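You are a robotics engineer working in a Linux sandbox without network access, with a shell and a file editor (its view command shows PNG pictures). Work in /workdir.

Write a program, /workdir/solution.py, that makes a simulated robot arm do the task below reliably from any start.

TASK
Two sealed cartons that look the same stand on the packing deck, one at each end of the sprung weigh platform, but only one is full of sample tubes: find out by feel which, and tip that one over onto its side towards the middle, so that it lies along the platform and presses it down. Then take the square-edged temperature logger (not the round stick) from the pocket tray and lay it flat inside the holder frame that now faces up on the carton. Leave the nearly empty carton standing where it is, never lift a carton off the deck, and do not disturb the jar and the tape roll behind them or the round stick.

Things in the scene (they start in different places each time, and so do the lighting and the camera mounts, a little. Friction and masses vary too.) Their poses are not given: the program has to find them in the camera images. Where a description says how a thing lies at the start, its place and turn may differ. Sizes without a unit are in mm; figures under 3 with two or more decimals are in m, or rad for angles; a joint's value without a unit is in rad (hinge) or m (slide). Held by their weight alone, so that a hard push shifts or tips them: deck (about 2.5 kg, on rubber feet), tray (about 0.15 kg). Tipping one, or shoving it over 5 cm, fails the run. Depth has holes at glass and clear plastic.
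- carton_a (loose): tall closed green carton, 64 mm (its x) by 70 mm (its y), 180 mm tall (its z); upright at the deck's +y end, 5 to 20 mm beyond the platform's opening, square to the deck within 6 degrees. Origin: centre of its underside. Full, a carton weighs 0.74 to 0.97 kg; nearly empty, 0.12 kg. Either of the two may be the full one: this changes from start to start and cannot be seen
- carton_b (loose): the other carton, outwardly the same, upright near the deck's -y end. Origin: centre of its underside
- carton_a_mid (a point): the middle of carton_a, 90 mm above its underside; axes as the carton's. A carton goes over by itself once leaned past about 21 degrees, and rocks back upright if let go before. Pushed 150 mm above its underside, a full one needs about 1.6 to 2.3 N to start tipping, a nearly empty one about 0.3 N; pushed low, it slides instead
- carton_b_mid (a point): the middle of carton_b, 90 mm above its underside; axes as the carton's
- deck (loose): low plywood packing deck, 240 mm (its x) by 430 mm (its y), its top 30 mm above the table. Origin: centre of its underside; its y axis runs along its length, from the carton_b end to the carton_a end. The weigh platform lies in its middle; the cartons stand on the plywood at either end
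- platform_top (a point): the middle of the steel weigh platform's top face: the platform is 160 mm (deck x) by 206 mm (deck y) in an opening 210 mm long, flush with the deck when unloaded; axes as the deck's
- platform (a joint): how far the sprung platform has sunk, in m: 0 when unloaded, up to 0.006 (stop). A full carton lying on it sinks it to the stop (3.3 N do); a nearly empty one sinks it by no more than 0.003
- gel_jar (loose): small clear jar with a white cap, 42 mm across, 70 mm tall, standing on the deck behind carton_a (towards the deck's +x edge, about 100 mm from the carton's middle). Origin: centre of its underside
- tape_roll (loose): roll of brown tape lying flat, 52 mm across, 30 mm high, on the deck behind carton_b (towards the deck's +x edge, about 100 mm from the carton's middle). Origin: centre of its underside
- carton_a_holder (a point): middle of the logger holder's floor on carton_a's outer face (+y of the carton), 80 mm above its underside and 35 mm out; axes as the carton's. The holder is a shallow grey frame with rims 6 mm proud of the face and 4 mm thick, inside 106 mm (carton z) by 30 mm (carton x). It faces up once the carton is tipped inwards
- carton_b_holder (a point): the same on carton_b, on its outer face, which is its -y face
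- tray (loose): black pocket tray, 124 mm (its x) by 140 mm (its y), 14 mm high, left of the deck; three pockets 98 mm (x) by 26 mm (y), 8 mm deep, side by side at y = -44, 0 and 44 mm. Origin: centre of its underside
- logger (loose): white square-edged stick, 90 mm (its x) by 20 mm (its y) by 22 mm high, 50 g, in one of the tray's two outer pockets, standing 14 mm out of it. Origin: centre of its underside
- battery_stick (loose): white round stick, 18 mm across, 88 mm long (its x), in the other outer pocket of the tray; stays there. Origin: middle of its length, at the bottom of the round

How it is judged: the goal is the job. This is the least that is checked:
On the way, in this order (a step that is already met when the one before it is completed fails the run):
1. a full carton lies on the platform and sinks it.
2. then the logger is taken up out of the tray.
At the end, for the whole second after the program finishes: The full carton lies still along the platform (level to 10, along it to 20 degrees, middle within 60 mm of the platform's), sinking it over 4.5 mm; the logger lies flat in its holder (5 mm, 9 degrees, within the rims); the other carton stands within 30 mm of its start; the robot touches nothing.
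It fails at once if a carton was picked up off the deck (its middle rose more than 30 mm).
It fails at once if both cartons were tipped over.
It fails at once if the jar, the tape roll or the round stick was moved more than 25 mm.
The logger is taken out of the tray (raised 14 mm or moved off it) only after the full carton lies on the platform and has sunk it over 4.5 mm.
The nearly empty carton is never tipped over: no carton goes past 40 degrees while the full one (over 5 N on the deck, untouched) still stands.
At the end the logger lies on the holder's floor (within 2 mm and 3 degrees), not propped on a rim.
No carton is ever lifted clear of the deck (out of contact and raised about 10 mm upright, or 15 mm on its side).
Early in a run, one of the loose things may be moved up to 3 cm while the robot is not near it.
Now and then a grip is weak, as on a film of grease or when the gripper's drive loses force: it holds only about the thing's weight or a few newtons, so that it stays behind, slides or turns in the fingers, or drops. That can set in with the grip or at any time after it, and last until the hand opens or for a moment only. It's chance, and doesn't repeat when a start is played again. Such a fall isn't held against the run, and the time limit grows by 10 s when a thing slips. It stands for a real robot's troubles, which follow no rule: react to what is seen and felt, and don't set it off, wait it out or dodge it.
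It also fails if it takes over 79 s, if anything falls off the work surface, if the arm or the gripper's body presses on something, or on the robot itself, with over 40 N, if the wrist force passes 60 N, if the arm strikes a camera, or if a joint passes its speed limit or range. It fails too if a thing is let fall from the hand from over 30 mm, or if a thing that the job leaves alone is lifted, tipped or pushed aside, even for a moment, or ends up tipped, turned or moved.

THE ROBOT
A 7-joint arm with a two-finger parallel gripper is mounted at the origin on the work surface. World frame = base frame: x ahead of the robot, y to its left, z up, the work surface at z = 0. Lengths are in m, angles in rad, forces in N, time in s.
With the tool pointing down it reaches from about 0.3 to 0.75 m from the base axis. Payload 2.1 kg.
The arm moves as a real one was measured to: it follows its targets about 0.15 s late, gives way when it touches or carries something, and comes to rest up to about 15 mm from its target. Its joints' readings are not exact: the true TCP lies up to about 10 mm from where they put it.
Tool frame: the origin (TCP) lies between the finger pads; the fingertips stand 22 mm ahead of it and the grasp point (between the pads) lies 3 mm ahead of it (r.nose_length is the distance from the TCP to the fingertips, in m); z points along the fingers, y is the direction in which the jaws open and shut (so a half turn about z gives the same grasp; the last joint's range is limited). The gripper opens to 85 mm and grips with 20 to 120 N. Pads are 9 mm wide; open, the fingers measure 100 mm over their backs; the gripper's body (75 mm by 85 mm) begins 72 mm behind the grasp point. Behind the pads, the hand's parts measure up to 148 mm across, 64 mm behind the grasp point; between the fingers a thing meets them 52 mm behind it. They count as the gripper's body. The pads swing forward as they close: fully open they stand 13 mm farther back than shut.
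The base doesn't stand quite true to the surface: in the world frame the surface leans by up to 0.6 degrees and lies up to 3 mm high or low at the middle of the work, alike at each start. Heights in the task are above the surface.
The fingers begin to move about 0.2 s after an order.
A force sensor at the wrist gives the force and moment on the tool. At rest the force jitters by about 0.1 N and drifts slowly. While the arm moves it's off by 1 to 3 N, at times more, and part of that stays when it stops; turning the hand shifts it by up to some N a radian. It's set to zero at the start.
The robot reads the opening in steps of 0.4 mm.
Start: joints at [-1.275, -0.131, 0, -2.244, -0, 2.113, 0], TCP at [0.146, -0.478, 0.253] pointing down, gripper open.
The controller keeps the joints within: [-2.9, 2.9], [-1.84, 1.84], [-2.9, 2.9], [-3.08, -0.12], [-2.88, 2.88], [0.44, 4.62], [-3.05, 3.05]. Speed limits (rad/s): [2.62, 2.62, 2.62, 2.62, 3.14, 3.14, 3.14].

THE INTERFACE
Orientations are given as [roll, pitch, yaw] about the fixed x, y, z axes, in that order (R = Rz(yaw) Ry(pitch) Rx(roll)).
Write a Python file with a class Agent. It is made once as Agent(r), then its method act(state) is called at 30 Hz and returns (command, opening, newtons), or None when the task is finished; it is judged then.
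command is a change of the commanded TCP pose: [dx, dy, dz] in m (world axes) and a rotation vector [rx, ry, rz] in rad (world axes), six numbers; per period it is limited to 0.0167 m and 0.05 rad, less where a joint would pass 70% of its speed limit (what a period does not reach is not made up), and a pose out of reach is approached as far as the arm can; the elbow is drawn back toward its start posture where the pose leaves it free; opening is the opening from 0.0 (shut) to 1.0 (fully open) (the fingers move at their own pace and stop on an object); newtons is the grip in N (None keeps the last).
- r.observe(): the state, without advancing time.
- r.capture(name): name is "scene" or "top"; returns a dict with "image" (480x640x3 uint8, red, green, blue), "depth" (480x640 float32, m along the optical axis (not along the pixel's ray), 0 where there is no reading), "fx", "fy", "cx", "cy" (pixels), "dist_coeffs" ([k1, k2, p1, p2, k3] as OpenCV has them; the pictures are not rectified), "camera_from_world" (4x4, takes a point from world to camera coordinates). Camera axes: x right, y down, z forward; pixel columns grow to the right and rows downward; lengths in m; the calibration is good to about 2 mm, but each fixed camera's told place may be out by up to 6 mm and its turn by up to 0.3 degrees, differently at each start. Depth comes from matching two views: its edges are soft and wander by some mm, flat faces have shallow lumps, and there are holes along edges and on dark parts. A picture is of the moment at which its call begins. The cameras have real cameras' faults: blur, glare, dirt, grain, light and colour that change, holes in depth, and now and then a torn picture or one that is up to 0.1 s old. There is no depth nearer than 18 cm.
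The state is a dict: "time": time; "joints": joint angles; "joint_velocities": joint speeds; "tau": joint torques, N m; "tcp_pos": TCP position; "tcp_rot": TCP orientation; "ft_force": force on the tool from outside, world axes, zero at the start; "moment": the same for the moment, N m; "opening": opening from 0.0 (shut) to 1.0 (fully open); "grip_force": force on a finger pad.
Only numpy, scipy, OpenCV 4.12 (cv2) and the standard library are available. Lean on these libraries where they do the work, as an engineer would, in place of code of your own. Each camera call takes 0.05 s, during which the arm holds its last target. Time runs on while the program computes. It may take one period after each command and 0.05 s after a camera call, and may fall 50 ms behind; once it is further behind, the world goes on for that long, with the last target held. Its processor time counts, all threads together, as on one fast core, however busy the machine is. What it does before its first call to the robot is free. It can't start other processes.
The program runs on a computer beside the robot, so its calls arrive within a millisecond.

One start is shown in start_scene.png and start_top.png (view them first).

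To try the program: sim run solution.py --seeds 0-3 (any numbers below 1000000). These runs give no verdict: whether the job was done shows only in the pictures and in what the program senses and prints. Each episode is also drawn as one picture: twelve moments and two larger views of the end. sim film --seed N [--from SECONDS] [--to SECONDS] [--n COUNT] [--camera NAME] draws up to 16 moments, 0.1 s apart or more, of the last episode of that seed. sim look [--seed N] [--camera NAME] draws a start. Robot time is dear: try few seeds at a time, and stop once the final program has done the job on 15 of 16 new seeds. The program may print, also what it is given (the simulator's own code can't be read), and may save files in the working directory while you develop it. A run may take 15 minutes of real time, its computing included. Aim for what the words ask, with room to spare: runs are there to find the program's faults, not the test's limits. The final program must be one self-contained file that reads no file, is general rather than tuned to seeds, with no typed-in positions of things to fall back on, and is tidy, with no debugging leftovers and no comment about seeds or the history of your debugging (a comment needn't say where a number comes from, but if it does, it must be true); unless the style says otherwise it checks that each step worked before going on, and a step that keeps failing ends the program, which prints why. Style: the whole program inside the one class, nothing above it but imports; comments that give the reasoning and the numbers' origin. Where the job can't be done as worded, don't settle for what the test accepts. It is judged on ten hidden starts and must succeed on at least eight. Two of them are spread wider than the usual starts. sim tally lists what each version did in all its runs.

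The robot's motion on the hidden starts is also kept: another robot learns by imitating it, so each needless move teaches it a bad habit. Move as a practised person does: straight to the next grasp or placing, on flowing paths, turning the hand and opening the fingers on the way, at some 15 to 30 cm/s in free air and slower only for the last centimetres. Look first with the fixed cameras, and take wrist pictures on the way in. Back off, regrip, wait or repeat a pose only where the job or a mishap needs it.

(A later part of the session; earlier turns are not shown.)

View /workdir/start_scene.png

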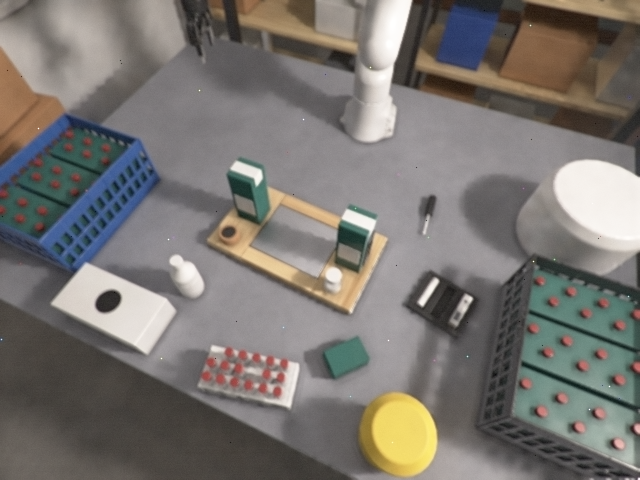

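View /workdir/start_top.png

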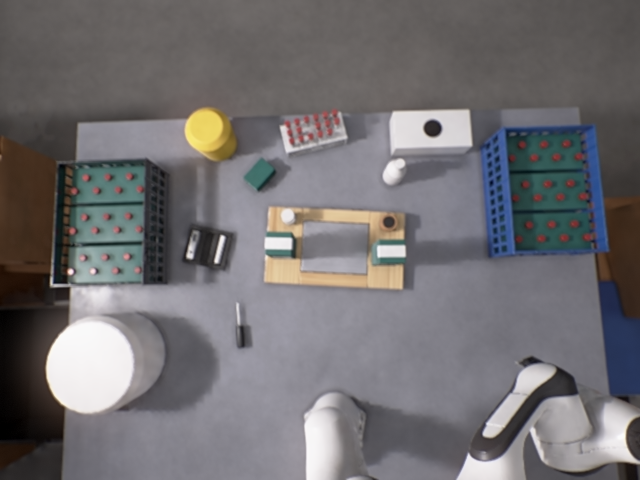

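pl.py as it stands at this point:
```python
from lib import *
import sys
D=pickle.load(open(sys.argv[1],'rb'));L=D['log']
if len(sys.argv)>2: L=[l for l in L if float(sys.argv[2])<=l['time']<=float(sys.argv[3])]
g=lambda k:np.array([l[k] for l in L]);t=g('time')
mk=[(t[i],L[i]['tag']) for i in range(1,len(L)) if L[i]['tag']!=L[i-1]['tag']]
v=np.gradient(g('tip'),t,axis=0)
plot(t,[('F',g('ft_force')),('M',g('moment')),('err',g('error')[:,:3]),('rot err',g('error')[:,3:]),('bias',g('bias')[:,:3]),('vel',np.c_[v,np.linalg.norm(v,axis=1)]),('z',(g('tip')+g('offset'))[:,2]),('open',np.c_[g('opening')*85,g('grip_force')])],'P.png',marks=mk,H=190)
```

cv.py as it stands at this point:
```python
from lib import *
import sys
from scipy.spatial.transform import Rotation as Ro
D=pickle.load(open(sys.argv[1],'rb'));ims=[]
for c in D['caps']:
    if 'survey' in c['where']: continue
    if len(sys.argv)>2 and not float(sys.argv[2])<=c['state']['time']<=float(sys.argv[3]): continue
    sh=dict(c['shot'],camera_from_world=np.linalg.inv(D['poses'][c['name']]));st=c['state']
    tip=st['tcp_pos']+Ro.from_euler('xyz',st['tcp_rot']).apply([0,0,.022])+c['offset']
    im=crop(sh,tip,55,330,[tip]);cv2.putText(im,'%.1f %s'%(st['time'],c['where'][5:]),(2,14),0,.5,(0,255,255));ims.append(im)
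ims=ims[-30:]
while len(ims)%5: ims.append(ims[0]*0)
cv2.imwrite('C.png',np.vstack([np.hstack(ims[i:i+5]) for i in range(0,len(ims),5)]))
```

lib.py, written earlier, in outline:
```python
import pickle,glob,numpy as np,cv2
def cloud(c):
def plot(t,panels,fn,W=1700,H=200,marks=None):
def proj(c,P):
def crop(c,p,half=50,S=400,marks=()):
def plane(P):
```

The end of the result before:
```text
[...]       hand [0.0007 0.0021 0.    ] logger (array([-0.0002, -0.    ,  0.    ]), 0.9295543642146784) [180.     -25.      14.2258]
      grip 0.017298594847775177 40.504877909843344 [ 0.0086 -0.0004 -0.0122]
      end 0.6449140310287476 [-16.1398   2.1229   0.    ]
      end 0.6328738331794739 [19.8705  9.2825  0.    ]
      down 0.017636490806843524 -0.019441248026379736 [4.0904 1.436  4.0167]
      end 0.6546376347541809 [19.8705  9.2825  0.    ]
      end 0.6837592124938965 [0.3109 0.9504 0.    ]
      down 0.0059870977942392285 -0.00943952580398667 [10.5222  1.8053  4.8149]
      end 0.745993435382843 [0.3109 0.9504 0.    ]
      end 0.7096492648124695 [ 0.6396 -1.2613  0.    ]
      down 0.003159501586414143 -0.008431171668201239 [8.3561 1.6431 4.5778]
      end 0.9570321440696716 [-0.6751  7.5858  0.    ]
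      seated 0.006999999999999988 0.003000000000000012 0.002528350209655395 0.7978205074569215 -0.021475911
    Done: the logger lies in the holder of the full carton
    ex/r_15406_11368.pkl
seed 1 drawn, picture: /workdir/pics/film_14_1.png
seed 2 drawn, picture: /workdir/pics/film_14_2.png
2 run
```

```bash
cd /workdir; python3 pl.py ex/r_15394_11367.pkl; cp P.png P1.png;python3 pl.py ex/r_15406_11368.pkl; python3 cv.py ex/r_15406_11368.pkl
```

View /workdir/P1.png

View /workdir/P.png

View /workdir/C.png

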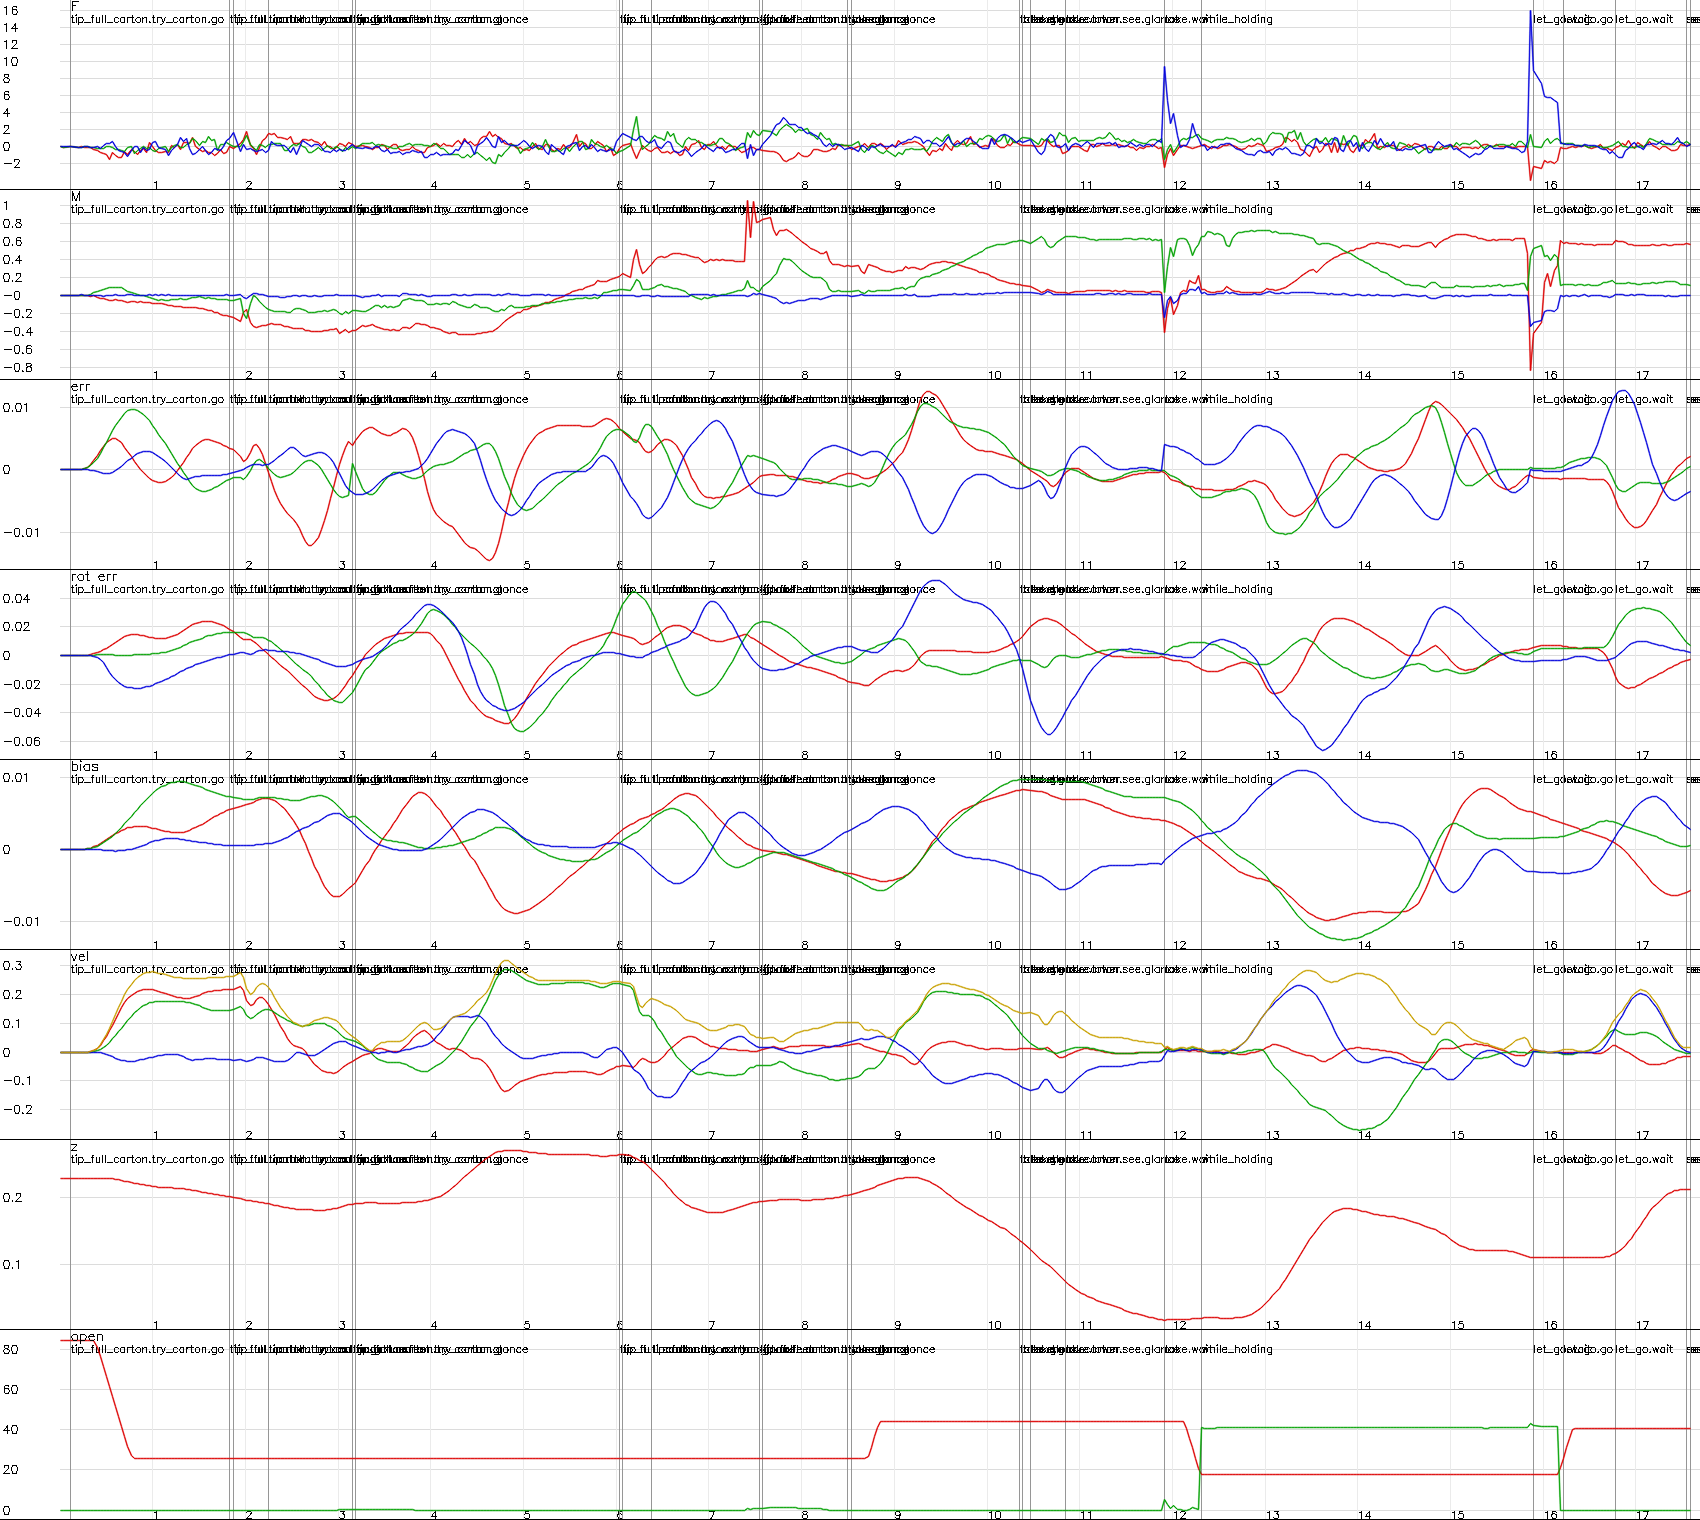

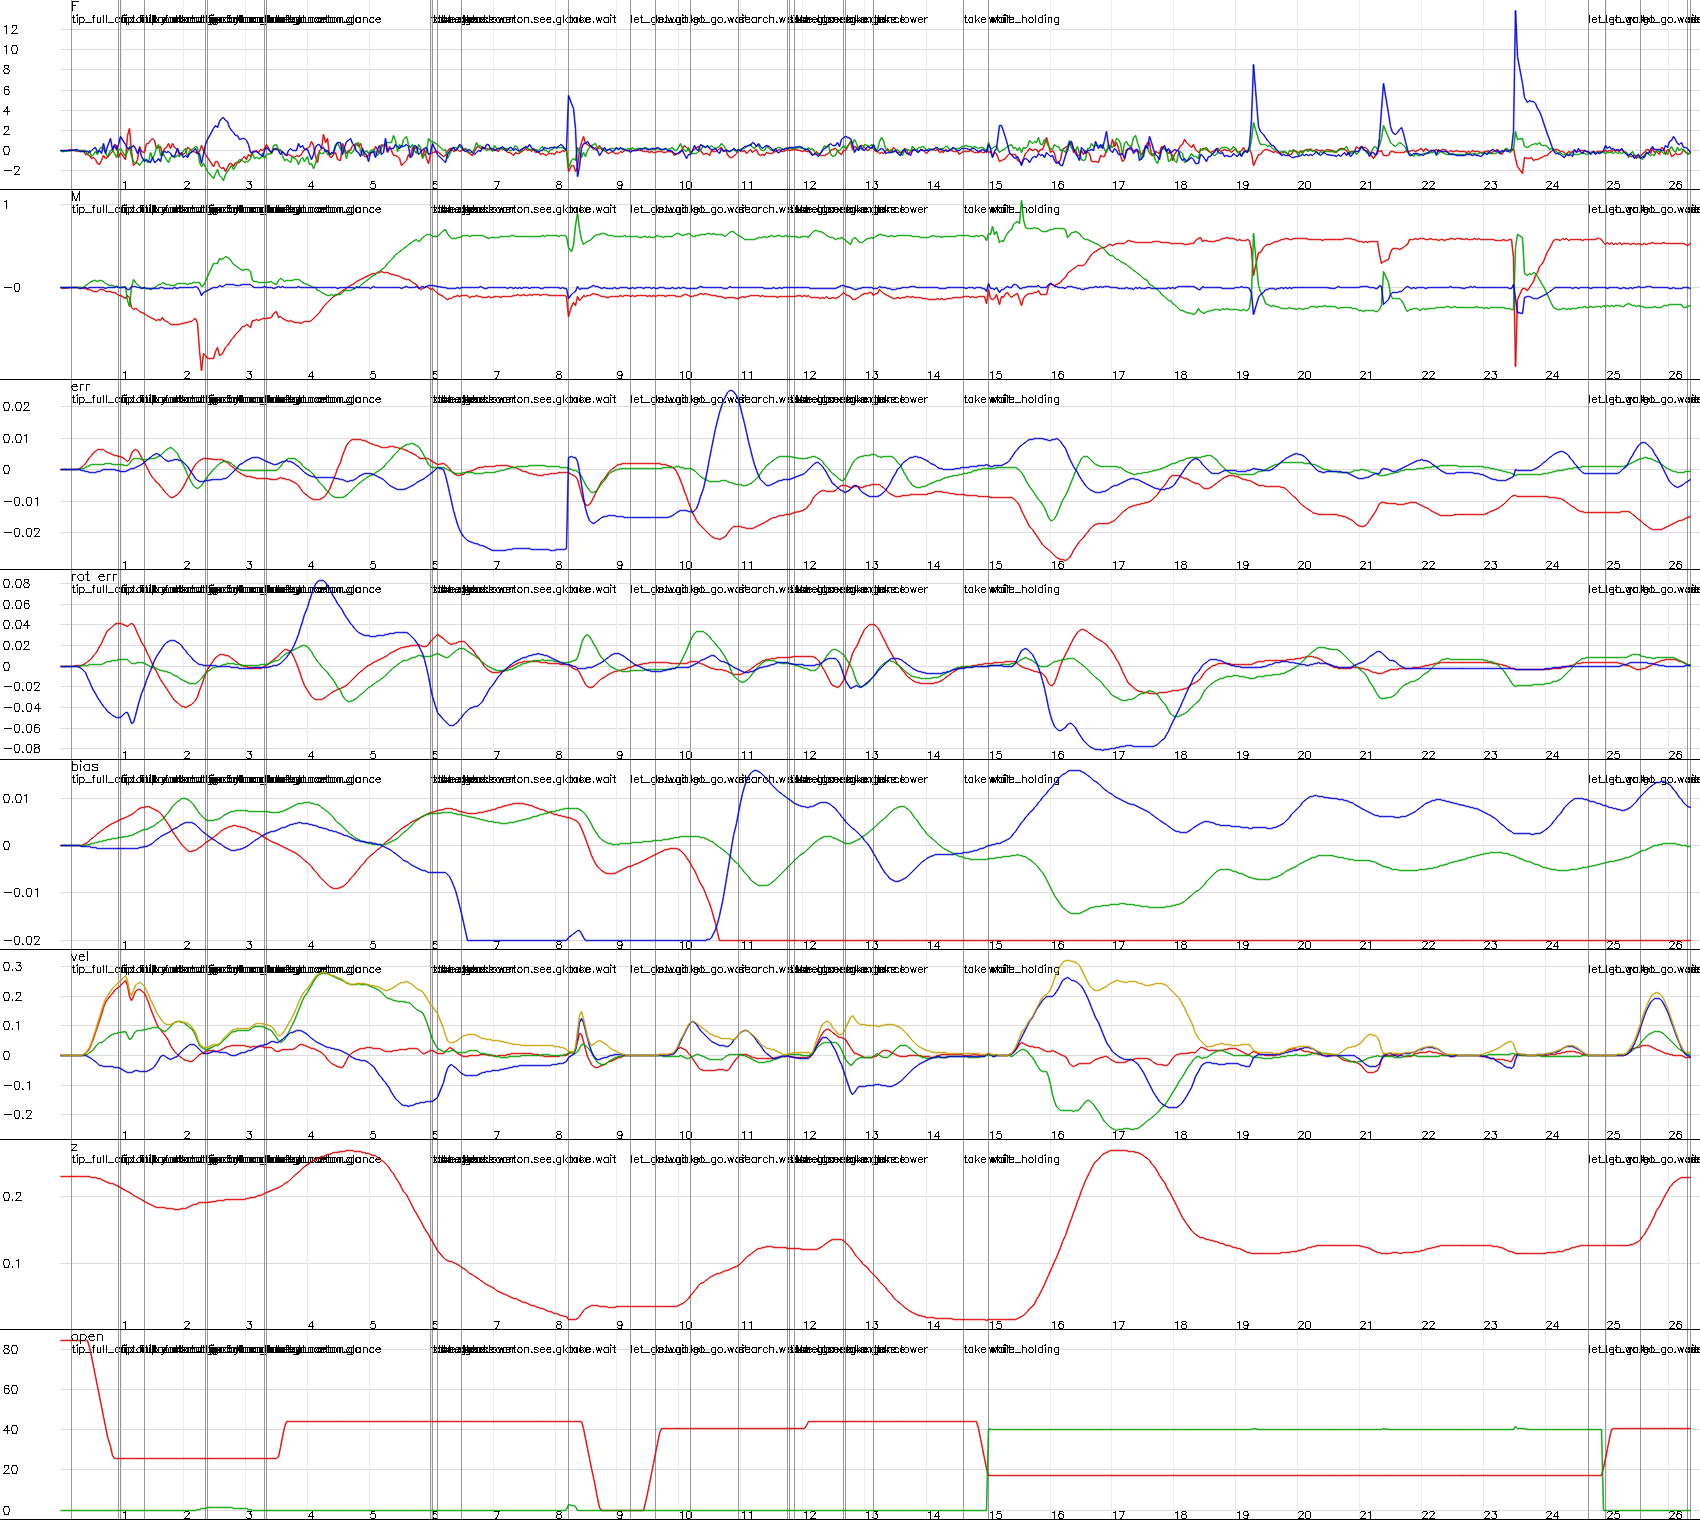

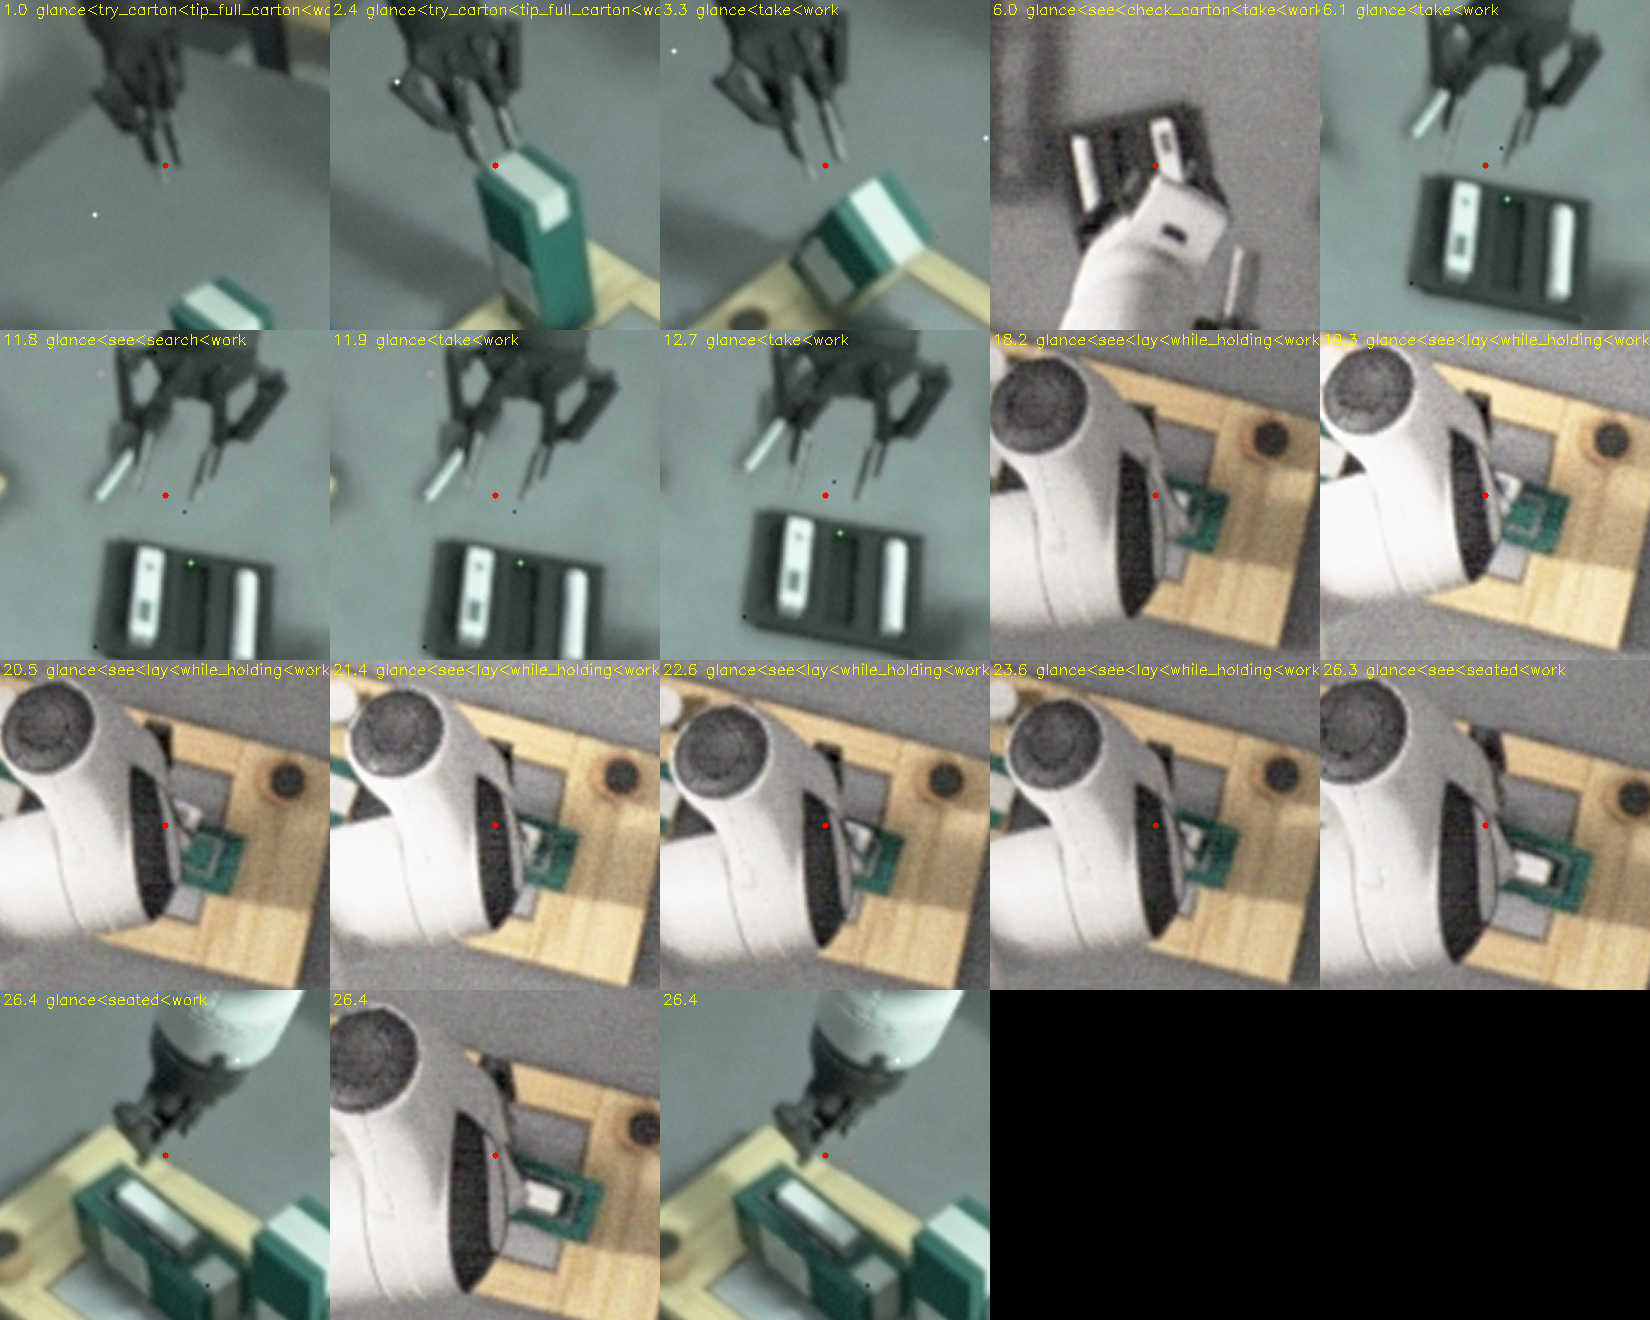

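```bash
cd /workdir; cat > j.py <<'E'
from lib import *
import sys
L=pickle.load(open(sys.argv[1],'rb'))['log']
for l in L[::int(sys.argv[4])]:
    if float(sys.argv[2])<l['time']<float(sys.argv[3]): print('%.2f'%l['time'],l['joints'].round(2),l['joint_velocities'].round(2),l['tip'].round(3),l['error'][:3].round(3))
E
python3 j.py ex/r_15406_11368.pkl 4 11.5 6;echo;python3 j.py ex/r_15394_11367.pkl 9 17 15
```

```text
4.12 [-0.74 -0.29  0.21 -2.33  0.26  1.95  1.  ] [ 0.45 -0.36  0.24 -0.17 -0.2  -0.09 -0.08] [ 0.401 -0.171  0.255] [-0.009 -0.002 -0.002]
4.33 [-0.63 -0.37  0.26 -2.38  0.22  1.94  0.96] [ 0.54 -0.42  0.26 -0.27 -0.19  0.   -0.29] [ 0.402 -0.116  0.263] [-0.007 -0.007 -0.002]
4.53 [-0.52 -0.45  0.3  -2.43  0.19  1.94  0.89] [ 0.57 -0.39  0.21 -0.25 -0.14 -0.   -0.36] [ 0.397 -0.063  0.267] [ 0.002 -0.009 -0.003]
4.72 [-0.41 -0.52  0.34 -2.48  0.16  1.97  0.82] [ 0.61 -0.27  0.19 -0.26 -0.11  0.3  -0.34] [ 0.393 -0.013  0.268] [ 0.009 -0.006 -0.003]
4.92 [-0.29 -0.56  0.38 -2.53  0.14  2.05  0.76] [ 0.59 -0.14  0.18 -0.22 -0.11  0.43 -0.27] [0.397 0.035 0.266] [ 0.009 -0.003 -0.001]
5.12 [-0.17 -0.58  0.41 -2.57  0.12  2.15  0.7 ] [ 0.55 -0.02  0.15 -0.27 -0.12  0.6  -0.3 ] [0.402 0.082 0.259] [ 0.008 -0.001 -0.002]
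5.33 [-0.07 -0.57  0.44 -2.64  0.09  2.29  0.63] [ 0.48  0.07  0.12 -0.41 -0.14  0.87 -0.35] [0.406 0.123 0.242] [ 0.007  0.003 -0.005]
5.53 [ 0.02 -0.53  0.46 -2.73  0.06  2.5   0.56] [ 0.37  0.35  0.09 -0.4  -0.23  1.14 -0.34] [0.409 0.16  0.214] [ 0.007  0.007 -0.006]
5.72 [ 0.07 -0.44  0.48 -2.79 -0.01  2.73  0.5 ] [ 0.12  0.58  0.1  -0.23 -0.41  1.13 -0.23] [0.414 0.195 0.18 ] [ 0.005  0.008 -0.005]
5.92 [ 0.06 -0.31  0.51 -2.82 -0.11  2.93  0.49] [-0.31  0.63  0.31 -0.05 -0.65  0.86  0.  ] [0.416 0.225 0.148] [ 0.004  0.003 -0.002]
6.22 [-0.23 -0.17  0.75 -2.82 -0.36  3.11  0.59] [-0.93  0.24  0.75  0.06 -0.53  0.27  0.33] [0.419 0.237 0.106] [ 0.002  0.    -0.002]
6.42 [-0.47 -0.15  0.97 -2.8  -0.46  3.15  0.68] [-1.64  0.01  1.59  0.08 -0.52  0.15  0.57] [0.423 0.24  0.098] [-0.002 -0.001 -0.017]
6.62 [-0.83 -0.14  1.32 -2.79 -0.51  3.19  0.75] [-1.81 -0.    1.8   0.04 -0.01  0.23  0.11] [0.423 0.243 0.085] [-0.    -0.001 -0.023]
6.83 [-1.17 -0.15  1.66 -2.78 -0.51  3.23  0.76] [-1.42 -0.07  1.43  0.03  0.16  0.2   0.  ] [0.423 0.245 0.072] [ 0.001 -0.001 -0.024]
7.03 [-1.38 -0.17  1.88 -2.77 -0.47  3.26  0.76] [-0.75 -0.15  0.79  0.02  0.12  0.14  0.04] [0.423 0.246 0.062] [ 0.001 -0.001 -0.026]
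7.22 [-1.49 -0.21  1.99 -2.77 -0.46  3.29  0.78] [-0.35 -0.19  0.39  0.03  0.02  0.12  0.12] [0.423 0.245 0.052] [ 0.001  0.    -0.025]
7.42 [-1.54 -0.25  2.05 -2.76 -0.46  3.31  0.8 ] [-0.25 -0.17  0.27  0.04 -0.    0.13  0.09] [0.425 0.244 0.044] [ 0.     0.001 -0.025]
7.62 [-1.59 -0.28  2.11 -2.76 -0.46  3.34  0.82] [-0.24 -0.15  0.25  0.03 -0.    0.13  0.07] [0.426 0.244 0.038] [-0.001  0.001 -0.025]
7.83 [-1.64 -0.3   2.15 -2.75 -0.47  3.37  0.83] [-0.22 -0.13  0.2   0.03 -0.12  0.13  0.12] [0.426 0.244 0.031] [-0.002  0.001 -0.025]
8.03 [-1.68 -0.33  2.19 -2.74 -0.5   3.39  0.86] [-0.17 -0.12  0.14  0.04 -0.15  0.11  0.13] [0.426 0.244 0.024] [-0.001  0.001 -0.025]
8.22 [-1.7  -0.35  2.21 -2.74 -0.52  3.41  0.89] [-0.08 -0.08  0.04  0.03 -0.12  0.12  0.12] [0.426 0.245 0.019] [-0.001  0.     0.004]
8.43 [-1.68 -0.35  2.17 -2.73 -0.54  3.42  0.89] [ 0.48  0.19 -0.55  0.03 -0.04 -0.03  0.  ] [0.433 0.247 0.028] [-0.008 -0.002 -0.005]
8.62 [-1.63 -0.3   2.12 -2.73 -0.55  3.38  0.9 ] [ 0.03  0.16 -0.   -0.04 -0.04 -0.2  -0.  ] [0.434 0.253 0.04 ] [-0.009 -0.007 -0.017]
8.82 [-1.62 -0.28  2.11 -2.74 -0.56  3.35  0.89] [ 0.11  0.08 -0.11 -0.06  0.   -0.11  0.  ] [0.426 0.248 0.038] [-0.002 -0.002 -0.015]
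9.03 [-1.6  -0.27  2.09 -2.75 -0.56  3.33  0.89] [ 0.05  0.04 -0.04 -0.02 -0.   -0.04 -0.03] [0.423 0.245 0.038] [ 0.001  0.    -0.015]
9.22 [-1.6  -0.26  2.09 -2.75 -0.56  3.33  0.88] [-0.   -0.    0.   -0.   -0.   -0.   -0.05] [0.423 0.245 0.038] [ 0.002  0.    -0.015]
9.43 [-1.6  -0.26  2.09 -2.75 -0.56  3.33  0.88] [ 0.   -0.   -0.   -0.    0.    0.   -0.03] [0.423 0.245 0.038] [ 0.002  0.    -0.015]
9.62 [-1.6  -0.26  2.09 -2.75 -0.56  3.33  0.87] [-0.   -0.   -0.   -0.    0.    0.   -0.01] [0.423 0.245 0.038] [ 0.002  0.    -0.015]
9.82 [-1.6  -0.26  2.09 -2.75 -0.55  3.33  0.87] [-0.   -0.   -0.   -0.    0.04 -0.   -0.02] [0.423 0.245 0.039] [ 0.001  0.001 -0.015]
10.03 [-1.58 -0.26  2.07 -2.75 -0.54  3.33  0.87] [ 0.4   0.02 -0.41 -0.02  0.04  0.   -0.04] [0.426 0.244 0.041] [-0.003  0.001 -0.013]
10.22 [-1.37 -0.24  1.87 -2.77 -0.54  3.31  0.86] [ 1.63  0.2  -1.59 -0.14  0.   -0.25 -0.  ] [0.428 0.243 0.059] [-0.014  0.    -0.013]
10.43 [-1.01 -0.2   1.52 -2.8  -0.54  3.25  0.86] [ 1.83  0.18 -1.81 -0.15 -0.04 -0.28 -0.  ] [0.421 0.243 0.078] [-0.019 -0.003 -0.003]
10.62 [-0.65 -0.18  1.15 -2.83 -0.54  3.2   0.84] [ 1.78  0.07 -1.79 -0.13  0.01 -0.22 -0.16] [0.411 0.24  0.088] [-0.022 -0.004  0.016]
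10.82 [-0.29 -0.17  0.81 -2.85 -0.46  3.16  0.76] [ 1.81 -0.02 -1.64 -0.11  0.77 -0.26 -0.7 ] [0.401 0.238 0.094] [-0.019 -0.004  0.025]
11.03 [-0.   -0.2   0.55 -2.86 -0.32  3.1   0.63] [ 0.94 -0.23 -0.83 -0.    0.48 -0.3  -0.42] [0.398 0.239 0.106] [-0.018 -0.005  0.017]
11.22 [ 0.11 -0.25  0.46 -2.87 -0.27  3.05  0.59] [ 0.27 -0.26 -0.22 -0.06  0.1  -0.17 -0.06] [0.398 0.238 0.122] [-0.018 -0.003  0.002]
11.43 [ 0.13 -0.29  0.43 -2.88 -0.26  3.03  0.59] [ 0.03 -0.08 -0.05 -0.07  0.    0.    0.  ] [0.396 0.233 0.128] [-0.016  0.001 -0.005]

9.35 [ 0.33 -0.3   0.24 -2.45 -0.28  2.13  1.73] [ 0.29  0.21  0.14 -0.   -0.24  0.31 -0.36] [0.404 0.178 0.226] [ 0.012  0.011 -0.01 ]
9.85 [ 0.44 -0.14  0.29 -2.45 -0.46  2.4   1.52] [ 0.17  0.31  0.04  0.   -0.46  0.59 -0.39] [0.418 0.281 0.179] [ 0.003  0.006 -0.001]
10.35 [ 0.5   0.03  0.28 -2.43 -0.72  2.64  1.41] [ 0.08  0.36 -0.12  0.07 -0.54  0.34  0.  ] [0.424 0.358 0.136] [ 0.001  0.001 -0.003]
10.95 [ 0.58  0.22  0.16 -2.39 -1.02  2.76  1.64] [ 0.21  0.28 -0.23  0.12 -0.35  0.1   0.48] [0.426 0.367 0.062] [ 0.    -0.     0.003]
11.45 [ 0.67  0.3   0.07 -2.35 -1.13  2.8   1.78] [ 0.13  0.11 -0.16  0.03 -0.14  0.08  0.17] [0.428 0.371 0.033] [-0.001 -0.001 -0.   ]
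11.95 [ 0.72  0.35  0.   -2.33 -1.18  2.83  1.84] [ 0.11  0.01 -0.12  0.04 -0.1   0.04  0.1 ] [0.427 0.37  0.015] [-0.001 -0.001  0.004]
12.45 [ 0.75  0.35 -0.02 -2.33 -1.16  2.84  1.84] [ 0.04  0.   -0.04 -0.    0.1   0.   -0.06] [0.43  0.374 0.018] [-0.003 -0.004  0.001]
12.95 [ 0.76  0.3  -0.03 -2.35 -1.06  2.84  1.74] [ 0.   -0.29 -0.   -0.13  0.42 -0.   -0.36] [0.429 0.374 0.033] [-0.002 -0.006  0.007]
13.45 [ 0.77  0.04 -0.01 -2.41 -0.75  2.58  1.63] [ 0.03 -0.62  0.03 -0.05  0.62 -0.91 -0.  ] [0.434 0.333 0.129] [-0.006 -0.008 -0.001]
13.95 [ 0.72 -0.14 -0.03 -2.44 -0.59  2.26  1.8 ] [-0.28 -0.12 -0.14 -0.13  0.09 -0.25  0.51] [0.428 0.223 0.182] [ 0.002  0.002 -0.007]
14.45 [ 0.56 -0.18 -0.11 -2.5  -0.57  2.2   2.01] [-0.28 -0.02 -0.1  -0.08  0.03 -0.01  0.31] [0.432 0.1   0.169] [ 0.     0.007 -0.002]
15.00 [ 0.5  -0.13 -0.11 -2.53 -0.57  2.23  2.13] [-0.04  0.24  0.04 -0.    0.    0.27  0.08] [0.423 0.074 0.137] [ 0.009  0.003 -0.003]
15.50 [ 0.47 -0.08 -0.09 -2.53 -0.61  2.3   2.13] [-0.05  0.01  0.04  0.   -0.07  0.02  0.  ] [0.434 0.071 0.12 ] [-0.002 -0.    -0.   ]
16.05 [ 0.45 -0.06 -0.07 -2.54 -0.63  2.33  2.16] [-0.02  0.    0.02  0.   -0.   -0.    0.  ] [0.434 0.071 0.11 ] [-0.001  0.    -0.   ]
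16.55 [ 0.43 -0.06 -0.06 -2.54 -0.63  2.33  2.16] [-0.01  0.    0.05  0.    0.01 -0.    0.  ] [0.433 0.07  0.109] [-0.002  0.002  0.003]
```

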